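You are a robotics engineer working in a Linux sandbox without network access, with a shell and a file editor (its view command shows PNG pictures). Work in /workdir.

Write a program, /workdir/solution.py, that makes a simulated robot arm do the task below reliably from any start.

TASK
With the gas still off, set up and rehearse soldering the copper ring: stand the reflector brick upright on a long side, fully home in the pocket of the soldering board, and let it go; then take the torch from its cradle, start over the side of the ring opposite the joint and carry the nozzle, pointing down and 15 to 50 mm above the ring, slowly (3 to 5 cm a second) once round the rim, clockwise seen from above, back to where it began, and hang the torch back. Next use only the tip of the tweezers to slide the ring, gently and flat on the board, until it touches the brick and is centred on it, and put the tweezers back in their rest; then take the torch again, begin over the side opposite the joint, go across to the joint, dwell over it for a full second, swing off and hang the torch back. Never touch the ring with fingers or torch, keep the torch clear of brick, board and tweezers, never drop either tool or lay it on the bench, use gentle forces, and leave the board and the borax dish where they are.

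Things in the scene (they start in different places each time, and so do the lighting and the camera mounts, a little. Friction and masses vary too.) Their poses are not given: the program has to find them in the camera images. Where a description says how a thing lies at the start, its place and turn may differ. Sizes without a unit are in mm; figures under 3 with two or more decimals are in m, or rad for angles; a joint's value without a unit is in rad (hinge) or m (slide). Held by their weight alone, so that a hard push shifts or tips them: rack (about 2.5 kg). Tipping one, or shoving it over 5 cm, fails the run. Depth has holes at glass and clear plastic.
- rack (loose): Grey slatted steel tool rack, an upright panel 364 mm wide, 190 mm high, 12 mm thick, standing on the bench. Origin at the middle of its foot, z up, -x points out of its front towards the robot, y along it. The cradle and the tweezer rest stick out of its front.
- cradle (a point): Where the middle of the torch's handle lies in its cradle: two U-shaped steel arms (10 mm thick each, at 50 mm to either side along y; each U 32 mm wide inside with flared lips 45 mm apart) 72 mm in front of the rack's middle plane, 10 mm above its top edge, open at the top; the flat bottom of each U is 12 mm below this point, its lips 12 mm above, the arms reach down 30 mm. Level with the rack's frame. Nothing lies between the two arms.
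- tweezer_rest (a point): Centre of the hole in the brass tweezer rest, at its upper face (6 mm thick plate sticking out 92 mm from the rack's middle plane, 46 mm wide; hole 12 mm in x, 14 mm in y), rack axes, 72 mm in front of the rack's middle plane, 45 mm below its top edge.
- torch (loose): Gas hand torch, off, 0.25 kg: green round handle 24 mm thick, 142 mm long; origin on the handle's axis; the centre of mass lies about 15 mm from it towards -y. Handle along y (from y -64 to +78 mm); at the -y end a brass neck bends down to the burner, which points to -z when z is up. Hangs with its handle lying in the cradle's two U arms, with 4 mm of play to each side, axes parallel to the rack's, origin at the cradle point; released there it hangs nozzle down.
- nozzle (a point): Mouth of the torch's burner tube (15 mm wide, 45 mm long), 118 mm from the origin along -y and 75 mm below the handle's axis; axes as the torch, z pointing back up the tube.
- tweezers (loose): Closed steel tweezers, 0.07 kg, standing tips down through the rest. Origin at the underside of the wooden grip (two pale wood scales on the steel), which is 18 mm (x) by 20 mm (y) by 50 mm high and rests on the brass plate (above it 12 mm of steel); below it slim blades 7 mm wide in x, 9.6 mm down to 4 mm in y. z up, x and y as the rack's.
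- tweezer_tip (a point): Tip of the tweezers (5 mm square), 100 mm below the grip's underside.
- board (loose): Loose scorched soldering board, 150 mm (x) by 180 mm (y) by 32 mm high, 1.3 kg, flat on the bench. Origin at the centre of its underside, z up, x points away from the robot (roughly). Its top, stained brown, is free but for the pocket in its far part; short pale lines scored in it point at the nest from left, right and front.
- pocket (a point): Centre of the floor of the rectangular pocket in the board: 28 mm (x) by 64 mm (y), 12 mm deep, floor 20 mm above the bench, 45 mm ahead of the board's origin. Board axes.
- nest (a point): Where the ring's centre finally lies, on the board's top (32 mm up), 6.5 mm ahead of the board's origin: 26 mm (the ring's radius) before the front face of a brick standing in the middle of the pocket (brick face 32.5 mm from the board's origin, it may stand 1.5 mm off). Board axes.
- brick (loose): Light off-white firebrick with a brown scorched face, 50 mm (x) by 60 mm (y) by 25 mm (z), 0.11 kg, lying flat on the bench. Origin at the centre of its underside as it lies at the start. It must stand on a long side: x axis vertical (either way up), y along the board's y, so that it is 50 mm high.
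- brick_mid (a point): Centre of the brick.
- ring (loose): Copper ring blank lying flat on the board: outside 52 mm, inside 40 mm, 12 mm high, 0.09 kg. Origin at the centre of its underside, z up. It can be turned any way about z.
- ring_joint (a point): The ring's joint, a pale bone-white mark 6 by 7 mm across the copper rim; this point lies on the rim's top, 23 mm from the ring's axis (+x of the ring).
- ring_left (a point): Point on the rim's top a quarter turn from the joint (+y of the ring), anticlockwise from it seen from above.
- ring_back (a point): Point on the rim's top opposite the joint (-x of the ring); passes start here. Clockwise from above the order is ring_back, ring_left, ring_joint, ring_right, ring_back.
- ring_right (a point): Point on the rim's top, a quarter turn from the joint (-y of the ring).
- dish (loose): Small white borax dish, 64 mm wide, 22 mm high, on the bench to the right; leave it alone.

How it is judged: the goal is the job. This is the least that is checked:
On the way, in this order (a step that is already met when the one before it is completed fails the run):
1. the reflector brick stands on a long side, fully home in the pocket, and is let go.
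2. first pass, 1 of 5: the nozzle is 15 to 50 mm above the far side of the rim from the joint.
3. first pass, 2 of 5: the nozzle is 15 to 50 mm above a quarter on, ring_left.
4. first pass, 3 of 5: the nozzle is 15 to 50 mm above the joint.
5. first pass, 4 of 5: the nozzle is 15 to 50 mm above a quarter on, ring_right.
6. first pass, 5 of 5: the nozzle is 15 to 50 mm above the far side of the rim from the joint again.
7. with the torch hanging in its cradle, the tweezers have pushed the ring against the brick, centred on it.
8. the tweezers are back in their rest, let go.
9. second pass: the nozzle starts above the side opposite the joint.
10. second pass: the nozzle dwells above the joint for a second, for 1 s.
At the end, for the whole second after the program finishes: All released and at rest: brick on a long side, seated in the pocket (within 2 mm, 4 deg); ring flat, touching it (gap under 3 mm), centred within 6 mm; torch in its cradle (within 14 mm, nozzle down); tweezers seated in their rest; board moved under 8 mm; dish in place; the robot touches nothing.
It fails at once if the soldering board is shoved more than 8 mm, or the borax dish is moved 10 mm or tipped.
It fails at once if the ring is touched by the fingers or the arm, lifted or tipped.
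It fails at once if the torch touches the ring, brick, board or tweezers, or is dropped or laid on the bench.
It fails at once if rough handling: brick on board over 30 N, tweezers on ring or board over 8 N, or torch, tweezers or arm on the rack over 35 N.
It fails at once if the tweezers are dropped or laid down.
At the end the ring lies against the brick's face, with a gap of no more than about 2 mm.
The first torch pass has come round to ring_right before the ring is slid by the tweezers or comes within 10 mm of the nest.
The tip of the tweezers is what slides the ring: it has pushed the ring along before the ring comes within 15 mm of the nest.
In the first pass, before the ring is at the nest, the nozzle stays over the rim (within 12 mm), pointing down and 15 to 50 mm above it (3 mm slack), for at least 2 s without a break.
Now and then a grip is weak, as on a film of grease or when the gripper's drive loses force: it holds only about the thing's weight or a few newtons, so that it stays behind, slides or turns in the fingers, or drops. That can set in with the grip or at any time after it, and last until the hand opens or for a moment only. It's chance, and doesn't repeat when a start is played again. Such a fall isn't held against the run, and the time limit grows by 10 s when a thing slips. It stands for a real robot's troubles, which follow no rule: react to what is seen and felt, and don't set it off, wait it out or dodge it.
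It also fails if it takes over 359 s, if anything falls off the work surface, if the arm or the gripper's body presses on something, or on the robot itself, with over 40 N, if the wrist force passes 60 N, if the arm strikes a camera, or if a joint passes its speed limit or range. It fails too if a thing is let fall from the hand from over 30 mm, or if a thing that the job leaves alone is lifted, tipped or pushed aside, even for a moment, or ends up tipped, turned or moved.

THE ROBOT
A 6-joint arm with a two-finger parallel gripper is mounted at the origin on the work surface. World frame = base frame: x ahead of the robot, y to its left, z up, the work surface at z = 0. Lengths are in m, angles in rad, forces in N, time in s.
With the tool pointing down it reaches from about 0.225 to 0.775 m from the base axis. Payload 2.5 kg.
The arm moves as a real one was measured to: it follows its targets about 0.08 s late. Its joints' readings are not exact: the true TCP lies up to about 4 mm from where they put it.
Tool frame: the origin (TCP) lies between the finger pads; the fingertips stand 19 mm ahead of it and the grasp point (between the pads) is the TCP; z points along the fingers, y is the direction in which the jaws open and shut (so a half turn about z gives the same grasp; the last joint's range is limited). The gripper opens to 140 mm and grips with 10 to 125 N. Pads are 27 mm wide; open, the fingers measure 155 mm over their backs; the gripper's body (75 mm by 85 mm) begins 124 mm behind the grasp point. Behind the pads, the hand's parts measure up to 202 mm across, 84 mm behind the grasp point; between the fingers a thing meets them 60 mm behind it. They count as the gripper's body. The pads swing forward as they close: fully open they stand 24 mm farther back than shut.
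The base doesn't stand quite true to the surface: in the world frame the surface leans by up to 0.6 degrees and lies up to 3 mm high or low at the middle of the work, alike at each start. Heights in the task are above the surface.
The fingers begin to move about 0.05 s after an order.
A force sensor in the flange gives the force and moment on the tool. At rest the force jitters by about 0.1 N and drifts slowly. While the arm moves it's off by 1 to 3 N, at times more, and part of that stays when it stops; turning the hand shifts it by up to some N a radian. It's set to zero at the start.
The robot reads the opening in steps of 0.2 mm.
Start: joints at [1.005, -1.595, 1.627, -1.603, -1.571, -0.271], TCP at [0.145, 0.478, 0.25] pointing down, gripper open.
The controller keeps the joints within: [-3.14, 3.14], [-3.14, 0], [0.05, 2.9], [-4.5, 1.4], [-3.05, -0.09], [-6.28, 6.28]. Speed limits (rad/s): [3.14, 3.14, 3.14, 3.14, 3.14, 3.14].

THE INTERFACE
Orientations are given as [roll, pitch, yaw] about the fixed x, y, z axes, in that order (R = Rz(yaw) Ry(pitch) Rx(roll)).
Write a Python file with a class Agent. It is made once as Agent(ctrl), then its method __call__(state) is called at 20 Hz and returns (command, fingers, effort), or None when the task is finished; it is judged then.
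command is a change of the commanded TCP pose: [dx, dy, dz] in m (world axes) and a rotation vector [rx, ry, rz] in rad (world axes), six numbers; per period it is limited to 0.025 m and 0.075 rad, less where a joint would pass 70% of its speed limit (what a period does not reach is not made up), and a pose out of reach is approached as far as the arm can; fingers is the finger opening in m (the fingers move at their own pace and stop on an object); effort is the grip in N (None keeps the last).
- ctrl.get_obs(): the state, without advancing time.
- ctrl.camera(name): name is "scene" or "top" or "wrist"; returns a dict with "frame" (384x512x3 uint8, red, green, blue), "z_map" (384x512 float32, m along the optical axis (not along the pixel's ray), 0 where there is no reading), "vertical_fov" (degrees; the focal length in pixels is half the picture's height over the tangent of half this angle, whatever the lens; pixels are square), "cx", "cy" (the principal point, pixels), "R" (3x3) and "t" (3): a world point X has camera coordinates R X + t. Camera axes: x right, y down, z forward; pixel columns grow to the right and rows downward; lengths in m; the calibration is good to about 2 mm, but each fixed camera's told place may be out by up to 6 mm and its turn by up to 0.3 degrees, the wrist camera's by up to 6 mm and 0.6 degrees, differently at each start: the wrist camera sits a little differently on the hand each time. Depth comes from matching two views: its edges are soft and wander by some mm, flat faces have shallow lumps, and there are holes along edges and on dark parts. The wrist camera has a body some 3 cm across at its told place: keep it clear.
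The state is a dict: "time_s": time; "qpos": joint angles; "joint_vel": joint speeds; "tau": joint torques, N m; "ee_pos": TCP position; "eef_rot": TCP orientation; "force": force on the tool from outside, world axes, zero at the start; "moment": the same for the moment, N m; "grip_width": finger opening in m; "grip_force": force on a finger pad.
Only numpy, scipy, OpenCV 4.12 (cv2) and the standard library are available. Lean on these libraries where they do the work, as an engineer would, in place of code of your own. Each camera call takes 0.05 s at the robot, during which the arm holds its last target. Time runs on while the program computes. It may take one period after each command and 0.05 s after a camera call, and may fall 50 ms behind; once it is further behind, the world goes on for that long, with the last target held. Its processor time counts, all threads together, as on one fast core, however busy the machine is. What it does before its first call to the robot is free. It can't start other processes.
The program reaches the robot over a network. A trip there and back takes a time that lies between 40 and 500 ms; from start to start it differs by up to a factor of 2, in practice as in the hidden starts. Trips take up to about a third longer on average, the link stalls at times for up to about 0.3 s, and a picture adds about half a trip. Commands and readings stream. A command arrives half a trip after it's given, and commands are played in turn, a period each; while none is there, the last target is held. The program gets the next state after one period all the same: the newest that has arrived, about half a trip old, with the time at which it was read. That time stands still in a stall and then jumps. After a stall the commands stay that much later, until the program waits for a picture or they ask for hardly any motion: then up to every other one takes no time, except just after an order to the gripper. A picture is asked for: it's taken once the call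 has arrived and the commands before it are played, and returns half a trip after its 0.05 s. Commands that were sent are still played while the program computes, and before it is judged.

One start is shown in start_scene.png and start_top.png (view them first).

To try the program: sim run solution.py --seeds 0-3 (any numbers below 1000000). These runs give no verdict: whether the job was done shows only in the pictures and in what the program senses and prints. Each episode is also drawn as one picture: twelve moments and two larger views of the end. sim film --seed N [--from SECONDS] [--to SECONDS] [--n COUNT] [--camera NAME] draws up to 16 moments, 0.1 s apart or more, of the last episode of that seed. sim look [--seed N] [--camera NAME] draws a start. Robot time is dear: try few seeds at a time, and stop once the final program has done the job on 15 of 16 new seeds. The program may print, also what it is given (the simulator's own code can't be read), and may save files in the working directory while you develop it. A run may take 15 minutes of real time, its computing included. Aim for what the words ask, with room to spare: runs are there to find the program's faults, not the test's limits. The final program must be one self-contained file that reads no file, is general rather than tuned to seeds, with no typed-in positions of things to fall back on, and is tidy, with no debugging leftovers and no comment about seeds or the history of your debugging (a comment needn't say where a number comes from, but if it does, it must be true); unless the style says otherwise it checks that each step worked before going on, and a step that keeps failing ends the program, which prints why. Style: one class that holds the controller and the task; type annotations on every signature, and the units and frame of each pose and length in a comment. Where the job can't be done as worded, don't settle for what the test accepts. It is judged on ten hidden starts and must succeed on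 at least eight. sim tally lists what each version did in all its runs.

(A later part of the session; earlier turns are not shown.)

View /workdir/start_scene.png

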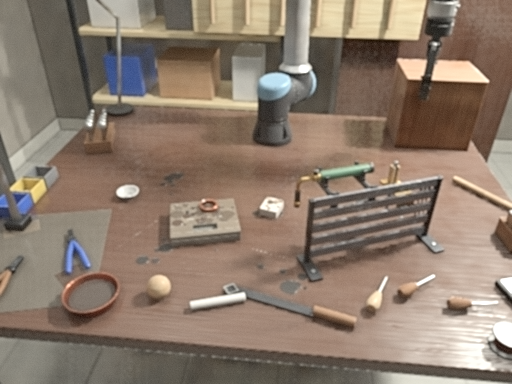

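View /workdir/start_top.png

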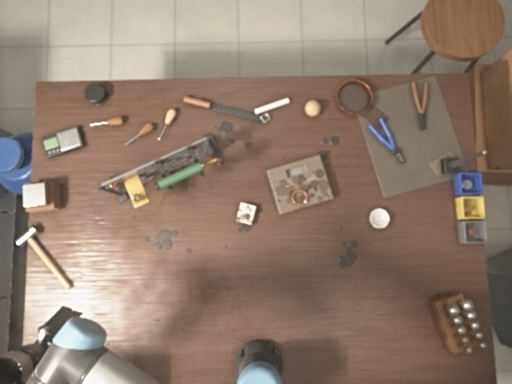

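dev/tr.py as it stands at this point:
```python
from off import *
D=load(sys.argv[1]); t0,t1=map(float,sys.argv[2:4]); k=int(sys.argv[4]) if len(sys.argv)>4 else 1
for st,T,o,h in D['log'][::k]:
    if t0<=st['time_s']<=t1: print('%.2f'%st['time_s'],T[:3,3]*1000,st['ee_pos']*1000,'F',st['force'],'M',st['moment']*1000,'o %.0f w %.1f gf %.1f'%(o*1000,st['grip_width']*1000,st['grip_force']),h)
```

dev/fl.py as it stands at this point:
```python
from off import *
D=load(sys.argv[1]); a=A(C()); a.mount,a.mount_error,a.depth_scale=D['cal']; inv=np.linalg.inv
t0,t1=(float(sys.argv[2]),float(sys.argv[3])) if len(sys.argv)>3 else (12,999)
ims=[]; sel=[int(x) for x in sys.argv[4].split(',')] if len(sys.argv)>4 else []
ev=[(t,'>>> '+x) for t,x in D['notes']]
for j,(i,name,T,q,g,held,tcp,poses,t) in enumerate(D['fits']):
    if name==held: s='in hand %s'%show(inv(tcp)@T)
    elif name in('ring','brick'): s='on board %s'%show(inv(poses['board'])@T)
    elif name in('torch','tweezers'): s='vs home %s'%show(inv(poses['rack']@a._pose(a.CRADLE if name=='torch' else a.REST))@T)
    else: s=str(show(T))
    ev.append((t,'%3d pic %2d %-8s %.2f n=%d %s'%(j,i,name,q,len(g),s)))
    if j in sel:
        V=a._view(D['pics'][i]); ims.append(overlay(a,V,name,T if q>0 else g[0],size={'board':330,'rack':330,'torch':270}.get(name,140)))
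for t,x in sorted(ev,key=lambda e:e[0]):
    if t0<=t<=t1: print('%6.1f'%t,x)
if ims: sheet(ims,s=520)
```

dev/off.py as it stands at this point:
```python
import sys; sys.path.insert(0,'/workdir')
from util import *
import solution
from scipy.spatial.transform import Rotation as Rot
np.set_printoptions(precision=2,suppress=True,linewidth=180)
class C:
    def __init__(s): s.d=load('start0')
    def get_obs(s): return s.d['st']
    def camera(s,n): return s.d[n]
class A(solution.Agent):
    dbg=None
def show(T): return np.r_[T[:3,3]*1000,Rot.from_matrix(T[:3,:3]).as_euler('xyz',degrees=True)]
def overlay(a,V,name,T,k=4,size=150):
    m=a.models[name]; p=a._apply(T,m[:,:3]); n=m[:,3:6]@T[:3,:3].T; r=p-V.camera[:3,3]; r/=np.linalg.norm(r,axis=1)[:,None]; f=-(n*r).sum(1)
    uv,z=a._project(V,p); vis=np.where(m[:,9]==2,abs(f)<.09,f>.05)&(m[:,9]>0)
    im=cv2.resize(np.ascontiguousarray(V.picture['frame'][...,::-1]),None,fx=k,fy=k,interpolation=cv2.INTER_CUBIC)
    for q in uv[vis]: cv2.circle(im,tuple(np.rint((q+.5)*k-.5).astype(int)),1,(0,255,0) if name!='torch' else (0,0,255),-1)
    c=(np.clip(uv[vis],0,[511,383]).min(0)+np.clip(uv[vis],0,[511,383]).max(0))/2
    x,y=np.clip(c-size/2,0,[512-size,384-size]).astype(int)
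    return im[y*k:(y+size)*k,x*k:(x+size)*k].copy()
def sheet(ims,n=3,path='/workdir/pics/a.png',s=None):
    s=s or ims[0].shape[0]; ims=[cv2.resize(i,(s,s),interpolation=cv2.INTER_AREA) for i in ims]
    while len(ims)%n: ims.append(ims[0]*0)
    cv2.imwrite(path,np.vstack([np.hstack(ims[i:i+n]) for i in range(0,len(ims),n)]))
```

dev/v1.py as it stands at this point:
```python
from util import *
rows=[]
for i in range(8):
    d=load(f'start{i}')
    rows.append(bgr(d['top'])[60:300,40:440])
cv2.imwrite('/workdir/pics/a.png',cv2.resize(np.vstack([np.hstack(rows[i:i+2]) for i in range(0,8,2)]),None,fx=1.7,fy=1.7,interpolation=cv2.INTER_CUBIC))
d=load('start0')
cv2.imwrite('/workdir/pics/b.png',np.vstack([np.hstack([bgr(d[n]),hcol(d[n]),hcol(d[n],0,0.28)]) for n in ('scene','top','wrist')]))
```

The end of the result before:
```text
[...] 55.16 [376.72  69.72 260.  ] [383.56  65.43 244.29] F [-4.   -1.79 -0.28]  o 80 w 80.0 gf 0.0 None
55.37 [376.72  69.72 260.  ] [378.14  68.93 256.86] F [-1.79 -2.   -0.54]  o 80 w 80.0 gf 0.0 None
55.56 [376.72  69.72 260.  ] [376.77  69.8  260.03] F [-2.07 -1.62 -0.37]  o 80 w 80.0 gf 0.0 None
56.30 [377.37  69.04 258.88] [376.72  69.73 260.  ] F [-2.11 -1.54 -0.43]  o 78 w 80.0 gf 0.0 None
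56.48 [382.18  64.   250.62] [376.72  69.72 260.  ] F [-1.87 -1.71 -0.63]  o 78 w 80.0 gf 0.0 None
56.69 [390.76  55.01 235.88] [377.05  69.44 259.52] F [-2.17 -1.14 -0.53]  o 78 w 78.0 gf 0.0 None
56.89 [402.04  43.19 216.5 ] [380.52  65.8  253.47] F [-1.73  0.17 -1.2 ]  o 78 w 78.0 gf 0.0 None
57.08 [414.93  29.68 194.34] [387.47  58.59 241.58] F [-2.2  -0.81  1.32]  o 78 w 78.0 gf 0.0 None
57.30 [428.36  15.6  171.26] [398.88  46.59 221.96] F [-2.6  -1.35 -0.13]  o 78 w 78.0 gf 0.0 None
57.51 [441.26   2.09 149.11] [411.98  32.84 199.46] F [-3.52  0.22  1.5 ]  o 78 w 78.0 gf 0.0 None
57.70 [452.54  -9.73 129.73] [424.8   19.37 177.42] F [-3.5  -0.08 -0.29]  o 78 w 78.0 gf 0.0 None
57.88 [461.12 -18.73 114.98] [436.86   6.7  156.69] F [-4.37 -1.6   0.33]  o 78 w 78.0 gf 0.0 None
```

```bash
cd /workdir/dev; sed -i 's/^    if name==held:/    if q==0: s="none"\n    elif name==held:/; s/elif name in(.ring.,.brick.)/elif name in("ring","brick","seated brick")/; s/^    elif name in(.torch.,.tweezers.):/    elif name in("torch","tweezers") and "rack" in poses:/' fl.py;  python3 fl.py run_b_150 25 165 2>&1 | grep -v Gimbal; python3 fl.py run_b_4732 14 45 2>&1| grep -v Gimbal; python3 fl.py run_b_19534 18 82 2>&1| grep -v Gimbal;  python3 tr.py run_b_19534 43.2 43.6 | sed 's/M \[.*\]//'
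```

```text
Traceback (most recent call last):
  File "/workdir/dev/fl.py", line 10, in <module>
    elif name in("torch","tweezers") and "rack" in poses: s='vs home %s'%show(inv(poses['rack']@a._pose(a.CRADLE if name=='torch' else a.REST))@T)
                                                                                                        ^^^^^^^^
AttributeError: 'A' object has no attribute 'CRADLE'
Traceback (most recent call last):
  File "/workdir/dev/fl.py", line 10, in <module>
    elif name in("torch","tweezers") and "rack" in poses: s='vs home %s'%show(inv(poses['rack']@a._pose(a.CRADLE if name=='torch' else a.REST))@T)
                                                                                                        ^^^^^^^^
AttributeError: 'A' object has no attribute 'CRADLE'
Traceback (most recent call last):
  File "/workdir/dev/fl.py", line 10, in <module>
    elif name in("torch","tweezers") and "rack" in poses: s='vs home %s'%show(inv(poses['rack']@a._pose(a.CRADLE if name=='torch' else a.REST))@T)
                                                                                                        ^^^^^^^^
AttributeError: 'A' object has no attribute 'CRADLE'
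43.24 [468.36 -23.02 140.47] [447.61  -3.31 140.37] F [-3.8   0.37 -1.38]  o 0 w 58.4 gf 35.1 brick
43.30 [471.1  -25.63 140.47] [449.59  -5.19 140.37] F [-3.96 -0.02 -0.7 ]  o 0 w 58.4 gf 35.1 brick
43.34 [473.9  -28.3  140.47] [451.12  -6.65 140.37] F [-4.01  0.93 -1.89]  o 0 w 58.4 gf 35.3 brick
43.38 [476.78 -31.04 140.47] [452.41  -7.88 140.37] F [-2.67  0.87 -1.46]  o 0 w 58.4 gf 35.3 brick
43.44 [476.78 -31.04 140.47] [455.18 -10.51 140.37] F [-3.76  2.02 -1.43]  o 0 w 59.6 gf 10.1 brick
43.49 [476.78 -31.04 140.47] [457.39 -12.62 140.36] F [-3.68 -0.08 -1.31]  o 0 w 58.0 gf 42.9 brick
43.55 [476.78 -31.04 140.47] [460.12 -15.22 140.35] F [-3.83  0.24 -0.85]  o 0 w 58.0 gf 42.9 brick
43.59 [476.78 -31.04 140.47] [462.15 -17.16 140.36] F [-4.08  0.08 -1.26]  o 0 w 58.0 gf 42.9 brick
```

```bash
cd /workdir/dev; sed -i "s/a._pose(a.CRADLE if name=='torch' else a.REST)/a._pose(a.HOLDERS[name])/" fl.py; sed -i 's/^np.set_printoptions/import warnings; warnings.simplefilter("ignore")\nnp.set_printoptions/' off.py; python3 fl.py run_b_150 25 165 ; python3 fl.py run_b_4732 14 45 ; python3 fl.py run_b_19534 18 82 
```

```text
  31.6  14 pic  8 brick    0.96 n=1 in hand [ -1.39   0.04  19.15 180.   -45.18 180.  ]
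  31.6  15 pic  8 board    0.85 n=1 [ 512.54 -163.19    0.85    0.64    0.72    2.76]
  33.0  16 pic  9 brick    0.97 n=1 in hand [ -1.37  -0.16  19.27 180.   -45.07 180.  ]
  33.0  17 pic  9 board    0.90 n=1 [ 512.9  -163.22    0.57    0.39    0.73    2.75]
  41.6 >>> seat the brick: done
  41.6  18 pic 10 board    0.94 n=1 [ 511.74 -164.83    1.34   -0.03    0.87    2.81]
  41.6  19 pic 10 seated brick 0.95 n=1 on board [44.45 -0.02 44.8   0.    0.    0.75]
  41.6  20 pic 10 ring     0.99 n=1 on board [-34.74  -0.36  31.31   0.     0.    -0.  ]
  45.7  21 pic 11 rack     0.79 n=1 [607.66 329.77   1.38   0.13   0.62  17.2 ]
  45.7  22 pic 11 torch    0.81 n=9 vs home [ 0.33 -0.08  0.63 -0.2  -1.43  0.06]
  50.4  23 pic 12 torch    0.87 n=1 in hand [-13.9   -0.09  -7.45 179.84   0.96 -90.  ]
  54.7  24 pic 13 torch    0.87 n=1 in hand [-15.47  -0.24  -7.53 179.89  -1.02 -89.99]
  61.6 >>> first pass: done
  61.6  25 pic 14 torch    0.87 n=1 in hand [-15.09  -0.14  -7.5  179.94  -0.31 -90.  ]
  66.4  26 pic 15 torch    0.86 n=1 in hand [-14.49  -0.18  -7.45 179.9    0.2  -89.99]
  66.4  27 pic 15 rack     0.79 n=1 [606.81 330.29   1.96   0.13   0.62  17.35]
  72.1 >>> hang the torch: done
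  72.1  28 pic 16 rack     0.80 n=1 [607.75 329.74   1.45   0.13   0.62  17.17]
  72.1  29 pic 16 torch    0.78 n=9 vs home [-1.04  1.21  0.46 -0.17 -0.95  0.42]
  74.1  30 pic 17 rack     0.82 n=1 [607.31 329.39   2.78   0.13   0.62  17.2 ]
  74.1  31 pic 17 tweezers 0.70 n=3 vs home [-0.13  0.83 -0.53  0.    0.    0.  ]
  79.8  32 pic 18 tweezers 0.82 n=1 in hand [  -0.71    0.35   29.83 -179.6     0.    -90.  ]
  85.1  33 pic 19 tweezers 0.81 n=1 in hand [  -0.46    0.05   29.71 -179.97    0.    -90.  ]
  85.1  34 pic 19 board    0.84 n=1 [ 511.25 -166.01    1.55   -0.1     0.88    2.64]
  85.1  35 pic 19 seated brick 0.92 n=1 on board [44.62  0.6  44.53  0.    0.    0.77]
  85.1  36 pic 19 ring     0.91 n=1 on board [-34.83   0.42  30.94  -0.     0.    -0.  ]
  94.1  37 pic 20 tweezers 0.81 n=1 in hand [ -0.29  -0.01  30.27 179.77   0.   -90.  ]
  94.1  38 pic 20 board    0.91 n=1 [ 511.46 -165.21    1.97    0.1     0.78    2.85]
  94.1  39 pic 20 seated brick 0.87 n=1 on board [44.78  0.01 44.4   0.    0.    0.38]
  94.1  40 pic 20 ring     0.95 n=1 on board [ 1.36 -1.85 31.18  0.    0.    0.  ]
 100.0  41 pic 21 tweezers 0.82 n=1 in hand [  -0.4     0.1    30.26 -179.84    0.    -90.  ]
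 100.0  42 pic 21 board    0.90 n=1 [ 511.63 -165.42    2.06   -0.05    0.79    2.87]
 100.0  43 pic 21 seated brick 0.87 n=1 on board [46.14  0.03 44.71  0.    0.   -0.54]
 100.0  44 pic 21 ring     0.84 n=1 on board [ 7.26  1.05 30.8  -0.    0.   -0.  ]
 100.8 >>> slide the ring: done
 106.8  45 pic 22 tweezers 0.79 n=1 in hand [ -0.48  -0.11  29.87 179.95   0.   -90.  ]
 106.8  46 pic 22 rack     0.75 n=1 [607.49 329.04   2.66   0.13   0.62  17.39]
 115.9  47 pic 23 rack     0.79 n=1 [607.27 329.42   2.68   0.13   0.62  17.23]
 115.9  48 pic 23 tweezers 0.27 n=3 vs home [-3.79 -3.61 -0.74  0.    0.   28.65]
 118.4  49 pic 24 tweezers 0.37 n=24 vs home [  54.16  128.06 -147.73  -89.13    2.44  177.2 ]
 120.4 >>> picking up the tweezers: not properly in the holder
 120.4 >>> put the tweezers back: the tweezers cannot be gripped there
 120.4  50 pic 25 tweezers 0.66 n=12 vs home [-132.17  291.68 -137.41  -90.53  -17.54  109.84]
 122.8  51 pic 26 tweezers 0.42 n=4 vs home [-133.66  289.47 -130.47  119.39   81.17  -41.15]
 124.7 >>> picking up the tweezers: not properly in the holder
 124.7  52 pic 27 tweezers 0.61 n=8 vs home [-130.25  293.37 -132.12  -91.44   11.36  112.87]
 129.7 >>> put the tweezers back: the tweezers is not seen where expected
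 129.7  53 pic 28 tweezers 0.40 n=1 vs home [-131.71  292.31 -130.43  -95.39   16.8   109.35]
 134.9  54 pic 29 tweezers 0.55 n=4 vs home [-130.69  289.96 -131.75  -93.15   12.55  110.06]
 136.8  55 pic 30 tweezers 0.45 n=8 vs home [-168.27  276.71 -131.31  -96.55   81.25  -73.04]
 138.9  56 pic 31 tweezers 0.51 n=8 vs home [-129.8   291.12 -134.05  -92.51   -0.59  110.03]
 141.0 >>> picking up the tweezers: not properly in the holder
 141.0  57 pic 32 tweezers 0.67 n=8 vs home [-133.34  295.82 -132.48  -94.32   -4.87  115.63]
 146.3 >>> put the tweezers back: the tweezers is not seen where expected
 146.3  58 pic 33 tweezers 0.56 n=1 vs home [-142.87  292.26 -131.4   -94.79  -16.14  115.72]
 151.5  59 pic 34 tweezers 0.54 n=4 vs home [-132.69  292.55 -132.02  -93.49   -6.08  109.78]
 153.3  60 pic 35 tweezers 0.57 n=8 vs home [-130.04  292.97 -131.08  103.18   80.45  -54.26]
 155.5  61 pic 36 tweezers 0.55 n=8 vs home [-133.23  289.63 -133.25 -171.     88.43   28.7 ]
 157.4 >>> picking up the tweezers: not properly in the holder
 157.4  62 pic 37 tweezers 0.69 n=8 vs home [-137.84  293.72 -132.39  -93.22   -4.45  115.68]
 162.5 >>> put the tweezers back: the tweezers is not seen where expected
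 162.5 >>> giving up: 'put the tweezers back' failed 4 times
 162.5  63 pic 38 tweezers 0.58 n=1 vs home [-143.64  292.36 -132.98  -92.63  -17.47  115.33]
  14.5 >>> survey the bench: done
  14.5   0 pic  2 board    0.90 n=1 [ 533.04 -113.68   -3.86   -0.47    0.95   -3.93]
  14.5   1 pic  3 board    0.95 n=1 [ 533.37 -112.9    -3.69   -0.4     0.98   -3.96]
  14.5   2 pic  4 board    0.93 n=1 [ 534.99 -113.18   -3.7     0.02    1.14   -3.92]
  14.5   3 pic  5 board    0.95 n=1 [ 534.62 -114.61   -3.72    0.09    0.68   -3.72]
  14.5   4 pic  2 board    0.88 n=1 [ 533.97 -114.1    -2.94   -0.15    0.73   -3.92]
  14.5   5 pic  3 board    0.94 n=1 [ 534.   -113.74   -3.01   -0.13    0.81   -4.  ]
  14.5   6 pic  4 board    0.93 n=1 [ 534.11 -113.86   -3.04   -0.21    0.77   -3.96]
  14.5   7 pic  5 board    0.94 n=1 [ 534.01 -113.81   -3.     -0.27    0.79   -3.77]
  14.5   8 pic  5 board    0.95 n=1 [ 533.96 -113.83    1.75   -0.23    0.83   -4.09]
  14.5   9 pic  5 ring     0.96 n=1 on board [-22.46  17.07  31.49   0.     0.     0.  ]
  14.5  10 pic  1 torch    0.77 n=3 vs home [-0.12 -3.7   5.08  0.04  0.6   1.08]
  14.5  11 pic  1 rack     0.80 n=3 [638.65 281.39   1.54   0.08   0.31  14.82]
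  18.0 >>> seat the brick: the brick cannot be gripped there
  18.0  12 pic  6 brick    0.86 n=1 on board [-135.79  263.91   12.19    1.03   -0.62   84.57]
  20.0  13 pic  7 brick    0.82 n=1 on board [-134.72  263.4    12.7    -0.37   -0.3    85.48]
  24.3  14 pic  8 brick    0.94 n=1 on board [-136.73  267.7    11.84   -0.27   -0.51   85.31]
  32.7  15 pic  9 brick    0.94 n=1 in hand [ -1.32   0.04  19.01 180.   -45.98 180.  ]
  32.7  16 pic  9 board    0.92 n=1 [ 534.92 -112.7     0.91    0.06    0.88   -4.35]
  34.1  17 pic 10 brick    0.96 n=1 in hand [ -1.38  -0.08  18.96 180.   -45.91 180.  ]
  34.1  18 pic 10 board    0.91 n=1 [ 535.22 -112.63    0.74    0.01    0.91   -4.5 ]
  42.8 >>> seat the brick: done
  42.8  19 pic 11 board    0.93 n=1 [ 533.94 -113.82    1.37   -0.15    0.9    -4.23]
  42.8  20 pic 11 seated brick 0.96 n=1 on board [44.27  0.13 44.9   0.    0.   -0.54]
  42.8  21 pic 11 ring     0.96 n=1 on board [-22.55  17.03  31.53   0.     0.     0.  ]
  19.9  12 pic  6 brick    0.84 n=1 on board [-46.96 186.29  12.53  -0.9    0.73 -88.14]
  24.2  13 pic  7 brick    0.95 n=1 on board [-47.6  189.87  13.13  -0.91   0.67 -87.67]
  26.8 >>> seat the brick: the grip on the brick went weak
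  27.9  14 pic  8 brick    0.97 n=1 in hand [  0.03   0.08  20.48 180.   -45.19 180.  ]
  28.8 >>> seat the brick: the brick slipped
  29.3 >>> the brick left the hand
  33.4  15 pic  9 brick    0.84 n=1 on board [-57.42 185.63  12.33  -0.1   -0.2  -97.95]
  38.0  16 pic 10 brick    0.91 n=1 on board [-58.31 189.8   12.73  -1.02   0.69 -97.12]
  43.4 >>> seat the brick: the grip on the brick went weak
  44.7  17 pic 11 brick    0.95 n=1 in hand [  0.53   0.67  21.12 180.   -48.24 180.  ]
  44.7  18 pic 11 brick    0.96 n=44 in hand [   0.56    0.7    21.12 -180.    -48.26  180.  ]
  48.8  19 pic 12 brick    0.95 n=1 in hand [   0.65    0.54   21.05 -180.    -48.    180.  ]
  56.2  20 pic 13 brick    0.83 n=1 on board [-47.61 185.36  12.54  -0.22  -0.26 -87.74]
  60.5  21 pic 14 brick    0.93 n=1 on board [-48.22 189.12  13.01  -0.61   0.29 -87.58]
  69.3  22 pic 15 brick    0.95 n=1 in hand [ -1.46  -0.23  19.47 180.   -45.23 180.  ]
  69.3  23 pic 15 board    0.86 n=1 [ 522.85 -109.6     0.77    0.14    0.7     8.3 ]
  70.9  24 pic 16 brick    0.96 n=1 in hand [ -1.57  -0.12  19.44 180.   -45.03 180.  ]
  70.9  25 pic 16 board    0.91 n=1 [ 523.15 -109.5     0.65    0.39    0.7     8.44]
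  79.8 >>> seat the brick: done
  79.8  26 pic 17 board    0.94 n=1 [ 522.56 -111.3     1.47   -0.06    0.83    8.5 ]
  79.8  27 pic 17 seated brick 0.97 n=1 on board [44.13  0.12 44.88 -0.    0.    0.49]
  79.8  28 pic 17 ring     0.90 n=1 on board [-23.09   7.21  31.56   0.     0.    -0.  ]
```

```bash
cd /workdir/dev; python3 fl.py run_b_150 0 0 31,45,46,48,50,53; python3 tr.py run_b_150 106.5 115 4| sed 's/M \[.*\]//'; python3 tr.py run_b_150 92 101 4| sed 's/M \[.*\]//'
```

View /workdir/pics/a.png

```text
106.79 [515.11 393.21 290.99] [514.02 393.98 290.92] F [ 3.53 -5.4  -0.37]  o 0 w 17.0 gf 36.0 tweezers
107.00 [515.11 393.21 290.99] [514.02 393.99 290.92] F [ 3.62 -5.18 -0.52]  o 0 w 17.0 gf 36.0 tweezers
107.20 [515.11 393.21 290.99] [515.07 393.19 290.9 ] F [ 3.56 -5.52 -0.58]  o 0 w 17.0 gf 36.0 tweezers
107.39 [515.1  393.21 290.04] [515.08 393.2  290.91] F [ 3.43 -5.29 -0.65]  o 0 w 17.0 gf 36.0 tweezers
107.60 [515.05 393.21 286.25] [515.08 393.21 290.91] F [ 3.5  -5.33 -0.96]  o 0 w 17.0 gf 36.0 tweezers
107.79 [515.01 393.2  282.45] [515.08 393.22 289.1 ] F [ 3.86 -5.54 -0.68]  o 0 w 17.0 gf 36.0 tweezers
107.99 [514.99 393.2  280.78] [515.01 393.2  285.28] F [ 3.6  -5.29 -1.01]  o 0 w 17.0 gf 36.0 tweezers
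108.18 [514.98 393.2  279.81] [514.95 393.19 281.73] F [ 3.72 -4.8  -1.47]  o 0 w 17.0 gf 36.0 tweezers
108.40 [514.97 393.2  278.84] [514.96 393.2  280.42] F [ 3.96 -5.13 -1.28]  o 0 w 17.0 gf 36.0 tweezers
108.60 [514.96 393.2  277.88] [514.95 393.19 279.46] F [ 3.63 -5.23 -1.42]  o 0 w 17.0 gf 36.0 tweezers
108.80 [514.95 393.2  276.91] [514.94 393.19 278.49] F [ 3.84 -5.18 -1.17]  o 0 w 17.0 gf 36.0 tweezers
109.00 [514.94 393.2  275.95] [514.93 393.2  277.53] F [ 3.63 -5.38 -0.78]  o 0 w 17.0 gf 36.0 tweezers
109.19 [514.93 393.2  274.98] [514.92 393.19 276.6 ] F [ 4.03 -5.57 -0.88]  o 0 w 17.0 gf 36.0 tweezers
109.40 [514.88 393.19 270.5 ] [514.9  393.19 275.6 ] F [ 4.06 -5.49 -0.36]  o 0 w 17.0 gf 36.0 tweezers
109.60 [514.79 393.18 262.5 ] [514.89 393.19 274.61] F [ 3.89 -5.69 -0.47]  o 0 w 17.0 gf 36.0 tweezers
109.79 [514.7  393.17 254.5 ] [514.84 393.2  268.57] F [ 3.78 -5.2  -0.46]  o 0 w 17.0 gf 36.0 tweezers
109.99 [514.62 393.16 246.5 ] [514.74 393.18 260.54] F [ 4.84 -5.18 -0.66]  o 0 w 17.0 gf 36.0 tweezers
110.19 [514.53 393.16 238.5 ] [514.65 393.17 252.55] F [ 3.96 -5.37 -0.66]  o 0 w 17.0 gf 36.0 tweezers
110.39 [514.44 393.15 230.5 ] [514.56 393.15 244.54] F [ 3.51 -4.77 -0.94]  o 0 w 17.0 gf 36.0 tweezers
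110.60 [514.35 393.14 222.5 ] [514.47 393.15 236.22] F [ 3.28 -5.1  -0.67]  o 0 w 17.0 gf 36.0 tweezers
110.79 [514.26 393.13 214.5 ] [514.39 393.13 228.55] F [ 3.72 -5.34 -0.73]  o 0 w 17.0 gf 36.0 tweezers
111.00 [514.17 393.12 206.5 ] [514.29 393.12 220.21] F [ 3.4  -4.89 -0.64]  o 0 w 17.0 gf 36.0 tweezers
111.19 [514.09 393.11 198.5 ] [514.21 393.12 212.55] F [ 3.59 -5.73 -0.86]  o 0 w 17.0 gf 36.0 tweezers
111.40 [514.   393.1  190.51] [514.12 393.11 204.22] F [ 4.56 -5.12 -1.19]  o 0 w 17.0 gf 36.0 tweezers
111.60 [513.91 393.09 182.51] [514.03 393.1  196.23] F [ 3.05 -6.12  0.14]  o 0 w 17.0 gf 36.0 tweezers
111.80 [513.9  393.09 181.71] [513.93 393.1  188.22] F [ 3.77 -4.79 -0.71]  o 0 w 17.0 gf 36.0 tweezers
112.00 [513.89 393.09 180.91] [513.79 393.04 182.17] F [ 3.85 -5.63 -0.91]  o 0 w 17.0 gf 36.0 tweezers
112.20 [513.88 393.09 180.11] [513.85 393.08 181.39] F [ 3.69 -6.13 -0.85]  o 0 w 17.0 gf 36.0 tweezers
112.40 [513.87 393.09 179.31] [513.84 393.08 180.6 ] F [ 3.09 -5.5  -1.09]  o 0 w 17.0 gf 36.0 tweezers
112.59 [513.86 393.09 178.51] [513.84 393.08 179.84] F [ 3.76 -5.64 -0.42]  o 0 w 17.0 gf 36.0 tweezers
112.80 [513.86 393.09 177.71] [513.82 393.08 179.  ] F [ 3.9  -5.83 -0.22]  o 0 w 17.0 gf 36.0 tweezers
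112.99 [513.85 393.09 177.51] [513.85 393.1  178.32] F [ 3.55 -5.7   3.22]  o 0 w 17.0 gf 36.3 tweezers
113.20 [513.82 393.08 178.4 ] [514.03 393.2  178.14] F [ 2.43 -5.81  6.84]  o 40 w 17.0 gf 36.8 None
113.38 [513.82 393.08 178.4 ] [513.96 393.15 178.28] F [ 3.89 -5.35  1.25]  o 40 w 17.0 gf 36.3 None
113.60 [513.82 393.08 178.4 ] [513.82 393.08 178.41] F [ 3.55 -5.08  0.36]  o 40 w 39.8 gf 0.0 None
113.80 [513.83 393.08 179.2 ] [513.82 393.08 178.4 ] F [ 3.61 -5.4   0.51]  o 40 w 40.0 gf 0.0 None
113.99 [514.   393.08 194.43] [513.81 393.08 178.4 ] F [ 3.68 -5.34  0.15]  o 40 w 40.0 gf 0.0 None
114.18 [514.27 393.09 217.36] [513.72 393.01 181.07] F [ 2.96 -5.23 -0.54]  o 40 w 40.0 gf 0.0 None
114.40 [514.44 393.1  232.6 ] [514.06 393.05 200.63] F [ 3.2  -5.26 -0.12]  o 40 w 40.0 gf 0.0 None
114.60 [513.86 395.29 238.85] [514.4  393.14 222.82] F [ 3.4  -4.99 -0.16]  o 80 w 40.0 gf 0.0 None
114.80 [512.31 401.04 253.2 ] [514.45 393.3  233.53] F [ 2.95 -5.75 -0.33]  o 80 w 44.2 gf 0.0 None
115.00 [511.72 403.23 258.66] [513.4  396.82 242.68] F [ 4.09 -6.11 -0.35]  o 80 w 80.0 gf 0.0 None
92.03 [ 531.14 -164.56  167.97] [ 525.28 -164.84  167.99] F [ 2.72 -6.   -0.96]  o 0 w 17.0 gf 36.1 tweezers
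92.24 [ 532.92 -164.47  167.95] [ 527.76 -164.72  167.95] F [ 2.55 -6.04 -1.35]  o 0 w 17.0 gf 36.1 tweezers
92.44 [ 532.92 -164.47  167.95] [ 530.14 -164.59  167.91] F [ 2.5  -6.29 -0.6 ]  o 0 w 17.0 gf 36.1 tweezers
92.63 [ 532.66 -164.49  167.95] [ 532.41 -164.48  167.88] F [ 3.16 -6.25 -0.39]  o 0 w 17.0 gf 36.1 tweezers
92.84 [ 527.68 -164.74  168.03] [ 532.86 -164.45  167.86] F [ 2.52 -6.39 -0.58]  o 0 w 17.0 gf 36.1 tweezers
93.04 [ 520.19 -165.13  168.14] [ 531.64 -164.53  167.87] F [ 2.67 -6.07 -1.02]  o 0 w 17.0 gf 36.1 tweezers
93.24 [ 515.21 -165.38  168.22] [ 525.58 -164.82  167.97] F [ 3.09 -5.99 -0.89]  o 0 w 17.0 gf 36.1 tweezers
93.43 [ 514.95 -165.39  168.22] [ 518.65 -165.18  168.11] F [ 3.8  -5.96 -0.51]  o 0 w 17.0 gf 36.1 tweezers
93.64 [ 514.95 -165.39  168.22] [ 515.   -165.37  168.19] F [ 3.66 -6.09 -0.7 ]  o 0 w 17.0 gf 36.1 tweezers
94.23 [ 515.21 -167.59  169.2 ] [ 514.91 -165.37  168.16] F [ 3.92 -6.39 -0.5 ]  o 0 w 17.0 gf 36.1 tweezers
94.43 [ 515.21 -167.59  169.2 ] [ 514.93 -165.65  168.3 ] F [ 4.51 -5.66 -1.1 ]  o 0 w 17.0 gf 36.1 tweezers
94.63 [ 515.21 -167.59  169.2 ] [ 515.18 -167.61  169.13] F [ 3.59 -5.89 -0.15]  o 0 w 17.0 gf 36.0 tweezers
94.82 [ 516.13 -167.24  169.19] [ 515.16 -167.57  169.13] F [ 3.53 -5.8  -0.26]  o 0 w 17.0 gf 36.0 tweezers
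95.03 [ 519.81 -165.85  169.14] [ 515.16 -167.56  169.13] F [ 3.47 -5.63 -0.49]  o 0 w 17.0 gf 36.0 tweezers
95.22 [ 523.49 -164.47  169.09] [ 516.96 -166.9   169.13] F [ 3.33 -6.26 -0.42]  o 0 w 17.0 gf 36.0 tweezers
95.43 [ 527.17 -163.08  169.04] [ 520.78 -165.45  169.05] F [ 3.37 -5.75 -0.79]  o 0 w 17.0 gf 36.0 tweezers
95.62 [ 528.65 -162.53  169.02] [ 524.16 -164.18  169.01] F [ 3.36 -5.84 -1.29]  o 0 w 17.0 gf 36.0 tweezers
95.83 [ 529.39 -162.25  169.01] [ 527.82 -162.8   168.97] F [ 3.32 -6.01 -1.04]  o 0 w 17.0 gf 36.0 tweezers
96.03 [ 530.14 -161.97  169.  ] [ 528.69 -162.47  168.94] F [ 3.41 -5.93 -1.04]  o 0 w 17.0 gf 36.0 tweezers
96.23 [ 530.88 -161.69  168.99] [ 529.47 -162.18  168.94] F [ 3.36 -6.06 -1.06]  o 0 w 17.0 gf 36.0 tweezers
96.42 [ 531.62 -161.41  168.98] [ 530.18 -161.91  168.93] F [ 3.06 -6.25 -1.05]  o 0 w 17.0 gf 36.0 tweezers
96.62 [ 532.37 -161.13  168.97] [ 530.89 -161.65  168.92] F [ 2.9  -6.18 -0.95]  o 0 w 17.0 gf 36.0 tweezers
96.83 [ 533.11 -160.85  168.96] [ 531.67 -161.35  168.9 ] F [ 3.02 -6.41 -1.  ]  o 0 w 17.0 gf 36.0 tweezers
97.03 [ 533.85 -160.57  168.95] [ 532.42 -161.08  168.9 ] F [ 2.73 -6.17 -1.2 ]  o 0 w 17.0 gf 36.0 tweezers
97.22 [ 534.59 -160.29  168.94] [ 533.1  -160.83  168.89] F [ 3.07 -6.26 -0.52]  o 0 w 17.0 gf 36.0 tweezers
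97.43 [ 535.34 -160.01  168.93] [ 533.9  -160.52  168.88] F [ 3.09 -5.68 -0.22]  o 0 w 17.0 gf 36.0 tweezers
97.62 [ 536.08 -159.73  168.92] [ 534.59 -160.26  168.87] F [ 2.99 -6.05 -0.16]  o 0 w 17.0 gf 36.0 tweezers
97.83 [ 536.82 -159.45  168.91] [ 535.39 -159.96  168.85] F [ 2.42 -6.21 -0.37]  o 0 w 17.0 gf 36.0 tweezers
98.03 [ 537.56 -159.17  168.9 ] [ 536.04 -159.71  168.82] F [ 2.01 -6.09 -0.4 ]  o 0 w 17.0 gf 36.1 tweezers
98.03 [ 537.56 -159.17  168.9 ] [ 536.04 -159.71  168.82] F [ 2.01 -6.09 -0.4 ]  o 0 w 17.0 gf 36.1 tweezers
98.43 [ 537.56 -159.17  168.9 ] [ 536.93 -159.37  168.81] F [ 2.17 -6.57 -0.95]  o 0 w 17.0 gf 36.1 tweezers
98.63 [ 534.27 -160.41  168.95] [ 537.43 -159.18  168.8 ] F [ 2.52 -6.57 -0.66]  o 0 w 17.0 gf 36.1 tweezers
98.83 [ 527.48 -162.97  169.04] [ 537.13 -159.33  168.82] F [ 3.44 -6.11 -0.77]  o 0 w 17.0 gf 36.0 tweezers
99.03 [ 521.85 -165.09  169.11] [ 532.7  -160.94  168.85] F [ 3.02 -6.05 -0.92]  o 0 w 17.0 gf 36.0 tweezers
99.23 [ 520.93 -165.43  169.12] [ 525.89 -163.53  168.99] F [ 3.68 -5.95 -0.27]  o 0 w 17.0 gf 36.0 tweezers
99.42 [ 520.93 -165.43  169.12] [ 521.4  -165.23  169.06] F [ 3.23 -6.49 -0.19]  o 0 w 17.0 gf 36.0 tweezers
100.02 [ 520.93 -165.43  171.23] [ 520.89 -165.41  169.06] F [ 3.89 -6.21 -0.47]  o 0 w 17.0 gf 36.0 tweezers
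100.22 [ 520.93 -165.43  184.84] [ 520.88 -165.4   169.08] F [ 3.79 -6.17 -0.79]  o 0 w 17.0 gf 36.0 tweezers
100.40 [ 520.93 -165.43  203.83] [ 520.79 -165.35  173.56] F [ 3.25 -6.26 -0.7 ]  o 0 w 17.0 gf 36.0 tweezers
100.62 [ 520.93 -165.43  219.59] [ 520.88 -165.4   190.64] F [ 2.92 -6.13 -1.04]  o 0 w 17.0 gf 36.0 tweezers
100.82 [ 520.89 -165.15  224.16] [ 520.92 -165.43  208.69] F [ 2.22 -6.74 -0.55]  o 0 w 17.0 gf 36.0 tweezers
```

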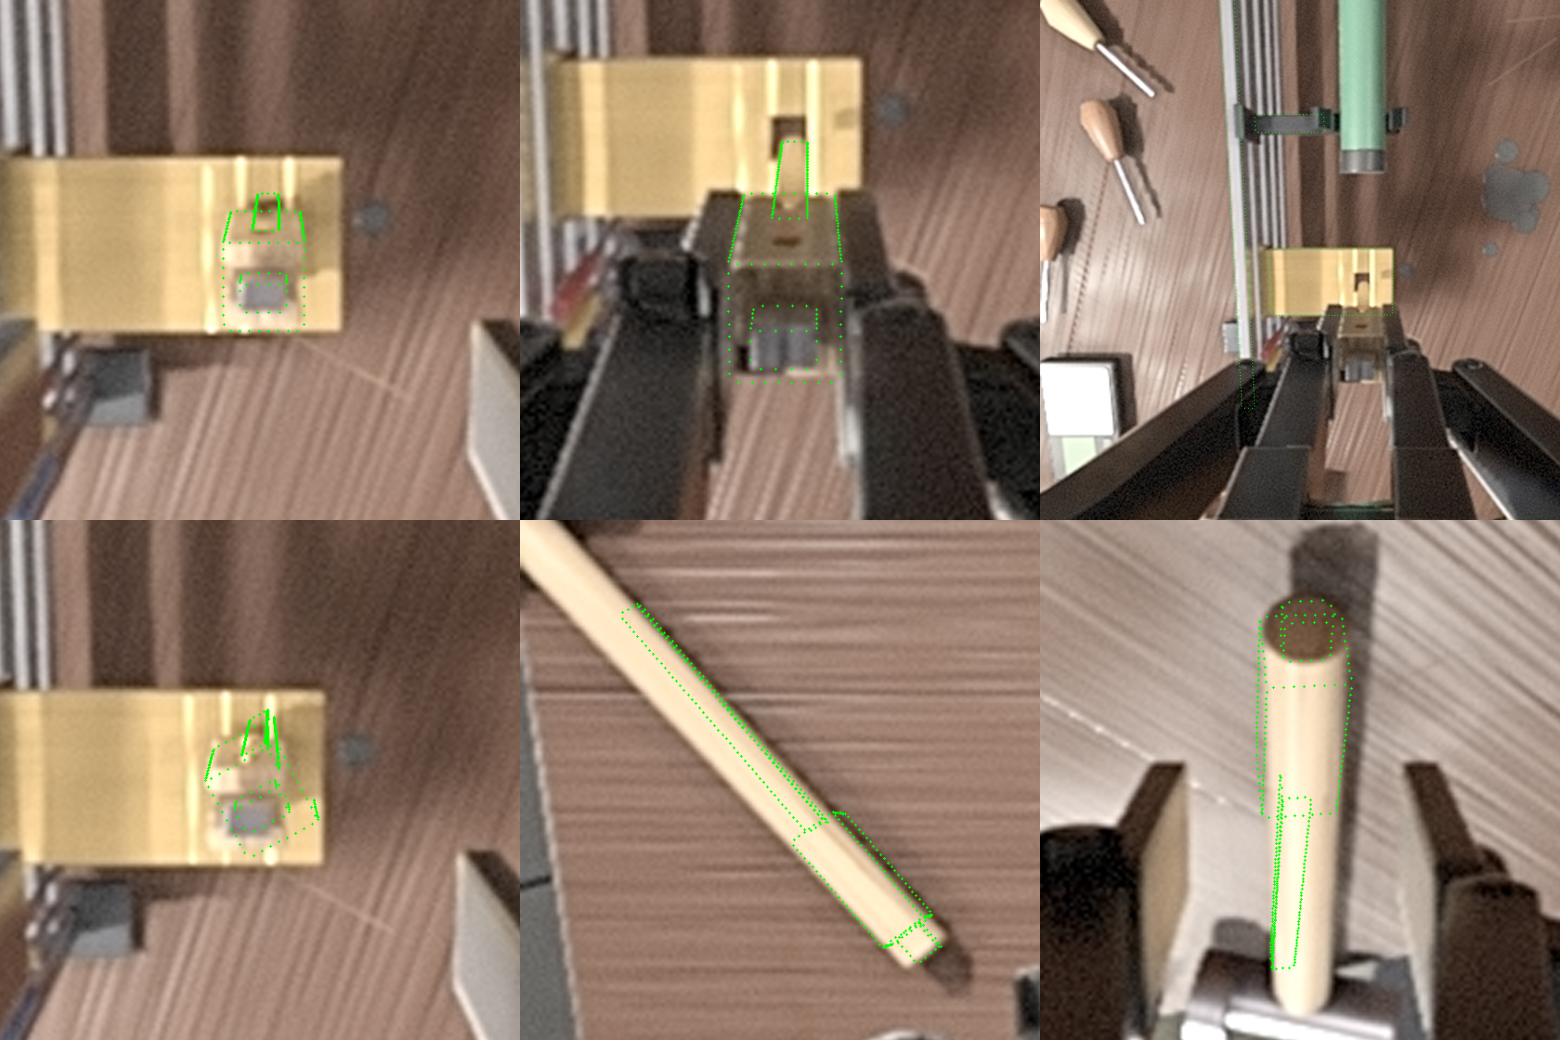

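```bash
cd /workdir/dev; cat > t3.py <<'EOF'
from off import *
import glob,collections,inspect,re
src=open('/workdir/solution.py').read()
src=re.sub(r'return pose, float\(support\), .*','return pose, float(support), [(matched & kind).sum() / max((in_sight & kind).sum(), 20) for kind in (~is_edge,is_edge)]+[(in_sight & kind).sum() for kind in (~is_edge,is_edge)]',src)
ns={}; exec(src,ns); a=ns['Agent'](C()); R=collections.defaultdict(list)
for f in glob.glob(f'/workdir/data/run_[{sys.argv[1]}]_*.pkl'):
    D=pickle.load(open(f,'rb')); a.mount,a.mount_error,a.depth_scale=D['cal']; last=None
    for i,name,T,q,g,held,tcp,poses,t in D['fits'][8:]:
        if q<.6: continue
        if last!=i: V=a._view(D['pics'][i]); last=i
        R[name,name==held].append(a._fit(V,name,T,[])[2])
for k,v in R.items(): v=np.array(v); print(k,len(v),'min',v.min(0),'med',np.median(v,0))
EOF
python3 t3.py b; cat > t4.py <<'EOF'
from off import *
D=load('run_b_4732'); a=A(C()); a.mount,a.mount_error,a.depth_scale=D['cal']
i,name,T,q,g,held,tcp,poses,t=D['fits'][12]; a.poses=dict(poses); V=a._view(D['pics'][i]); st=a._strays(V); a.poses['brick']=T
pts=V.points[st & (V.points[...,2]<.06)][::5]; cl=pts[a._gaps(pts,a._hull('brick',T))>.008]
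floor=a._apply(T,a.models['brick'][:,:3])[:,2].min()
for g in a._grasps('brick'):
    b=a._hand_boxes(T@g,.078,.06); print((T@g)[:3,2],a._lowest(b)-floor,a._gaps(cl,b).min(),a._gaps(a._obstacles('brick'),b).min(),a._reachable(T@g),[a._gaps(cl,a._hand_boxes(p,.078,.06)).min() for p in(a._raised(T@g,.03),T@g@a._pose((0,0,-.055)))])
rows=[]
for key in('run_b_150','run_b_4732','run_b_19534','run_b_4872'):
    D=load(key); L=D['log']; t=np.array([l[0]['time_s'] for l in L]); F=np.array([l[0]['force'] for l in L]); p=np.array([l[0]['ee_pos'] for l in L])
    t1=[x for x,n in D['notes'] if n=='seat the brick: done'][0]-3; t0=t1-7
    k=(t>t0)&(t<t1); im=np.full((300,1200,3),255,np.uint8); x=(t[k]-t0)/(t1-t0)*1200
    for y in range(0,300,20): cv2.line(im,(0,y),(1500,y),(230,230,230))
    for c,col in enumerate([(0,0,255),(0,160,0),(255,0,0)]): cv2.polylines(im,[np.c_[x,220-(F[k,c]-np.median(F[k,c]))*20].astype(np.int32)],False,col)
    cv2.polylines(im,[np.c_[x,280-(p[k,2]-p[k,2].min())*10000].astype(np.int32)],False,(0,0,0)); rows.append(im)
cv2.imwrite('/workdir/pics/b.png',np.vstack(rows))
EOF
python3 t4.py
```

View /workdir/pics/b.png

```text
('board', False) 31 min [ 0.83  0.89 86.   95.  ] med [  0.91   0.98 425.   228.  ]
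('ring', False) 23 min [ 0.73  0.9  44.   89.  ] med [  0.92   0.98  61.   122.  ]
('torch', False) 18 min [  0.75   0.85 330.   183.  ] med [  0.79   0.9  346.   274.  ]
('rack', False) 37 min [  0.67   0.93  86.   145.  ] med [  0.79   0.98 419.   319.  ]
('brick', False) 13 min [  0.82   0.89 302.   106.  ] med [  0.9    0.99 428.   188.  ]
('brick', True) 12 min [  0.94   0.95 420.   166.  ] med [  0.95   0.97 434.   182.5 ]
('seated brick', False) 19 min [  0.87   1.   108.    56.  ] med [  0.94   1.   131.    82.  ]
('torch', True) 29 min [  0.84   0.77 267.   228.  ] med [  0.87   0.92 291.   266.  ]
('tweezers', False) 11 min [  0.56   0.69  76.   126.  ] med [  0.73   0.76 115.   128.  ]
('tweezers', True) 20 min [  0.76   0.76 128.   171.  ] med [  0.79   0.93 138.   190.5 ]
[ 0.1  0.7 -0.7] 0.0037712728700244093 -0.0033525889910479365 0.049093547912499744 True [np.float64(-0.0023294543622270625), np.float64(0.012832167831175967)]
[0.14 0.69 0.71] -0.3020843339233266 -0.005347303562269645 0.05110169336204799 True [np.float64(-0.003888411388934726), np.float64(0.02240830173896008)]
[-0.14 -0.69 -0.71] 0.0039060447445307366 0.01950556772880878 0.02012801380511897 True [np.float64(0.015110528427616246), np.float64(0.023685005199326606)]
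[-0.1 -0.7  0.7] -0.2993425350629509 0.010657995108943018 0.07755922172340361 True [np.float64(0.018546351213495224), np.float64(0.038471606758005254)]
```

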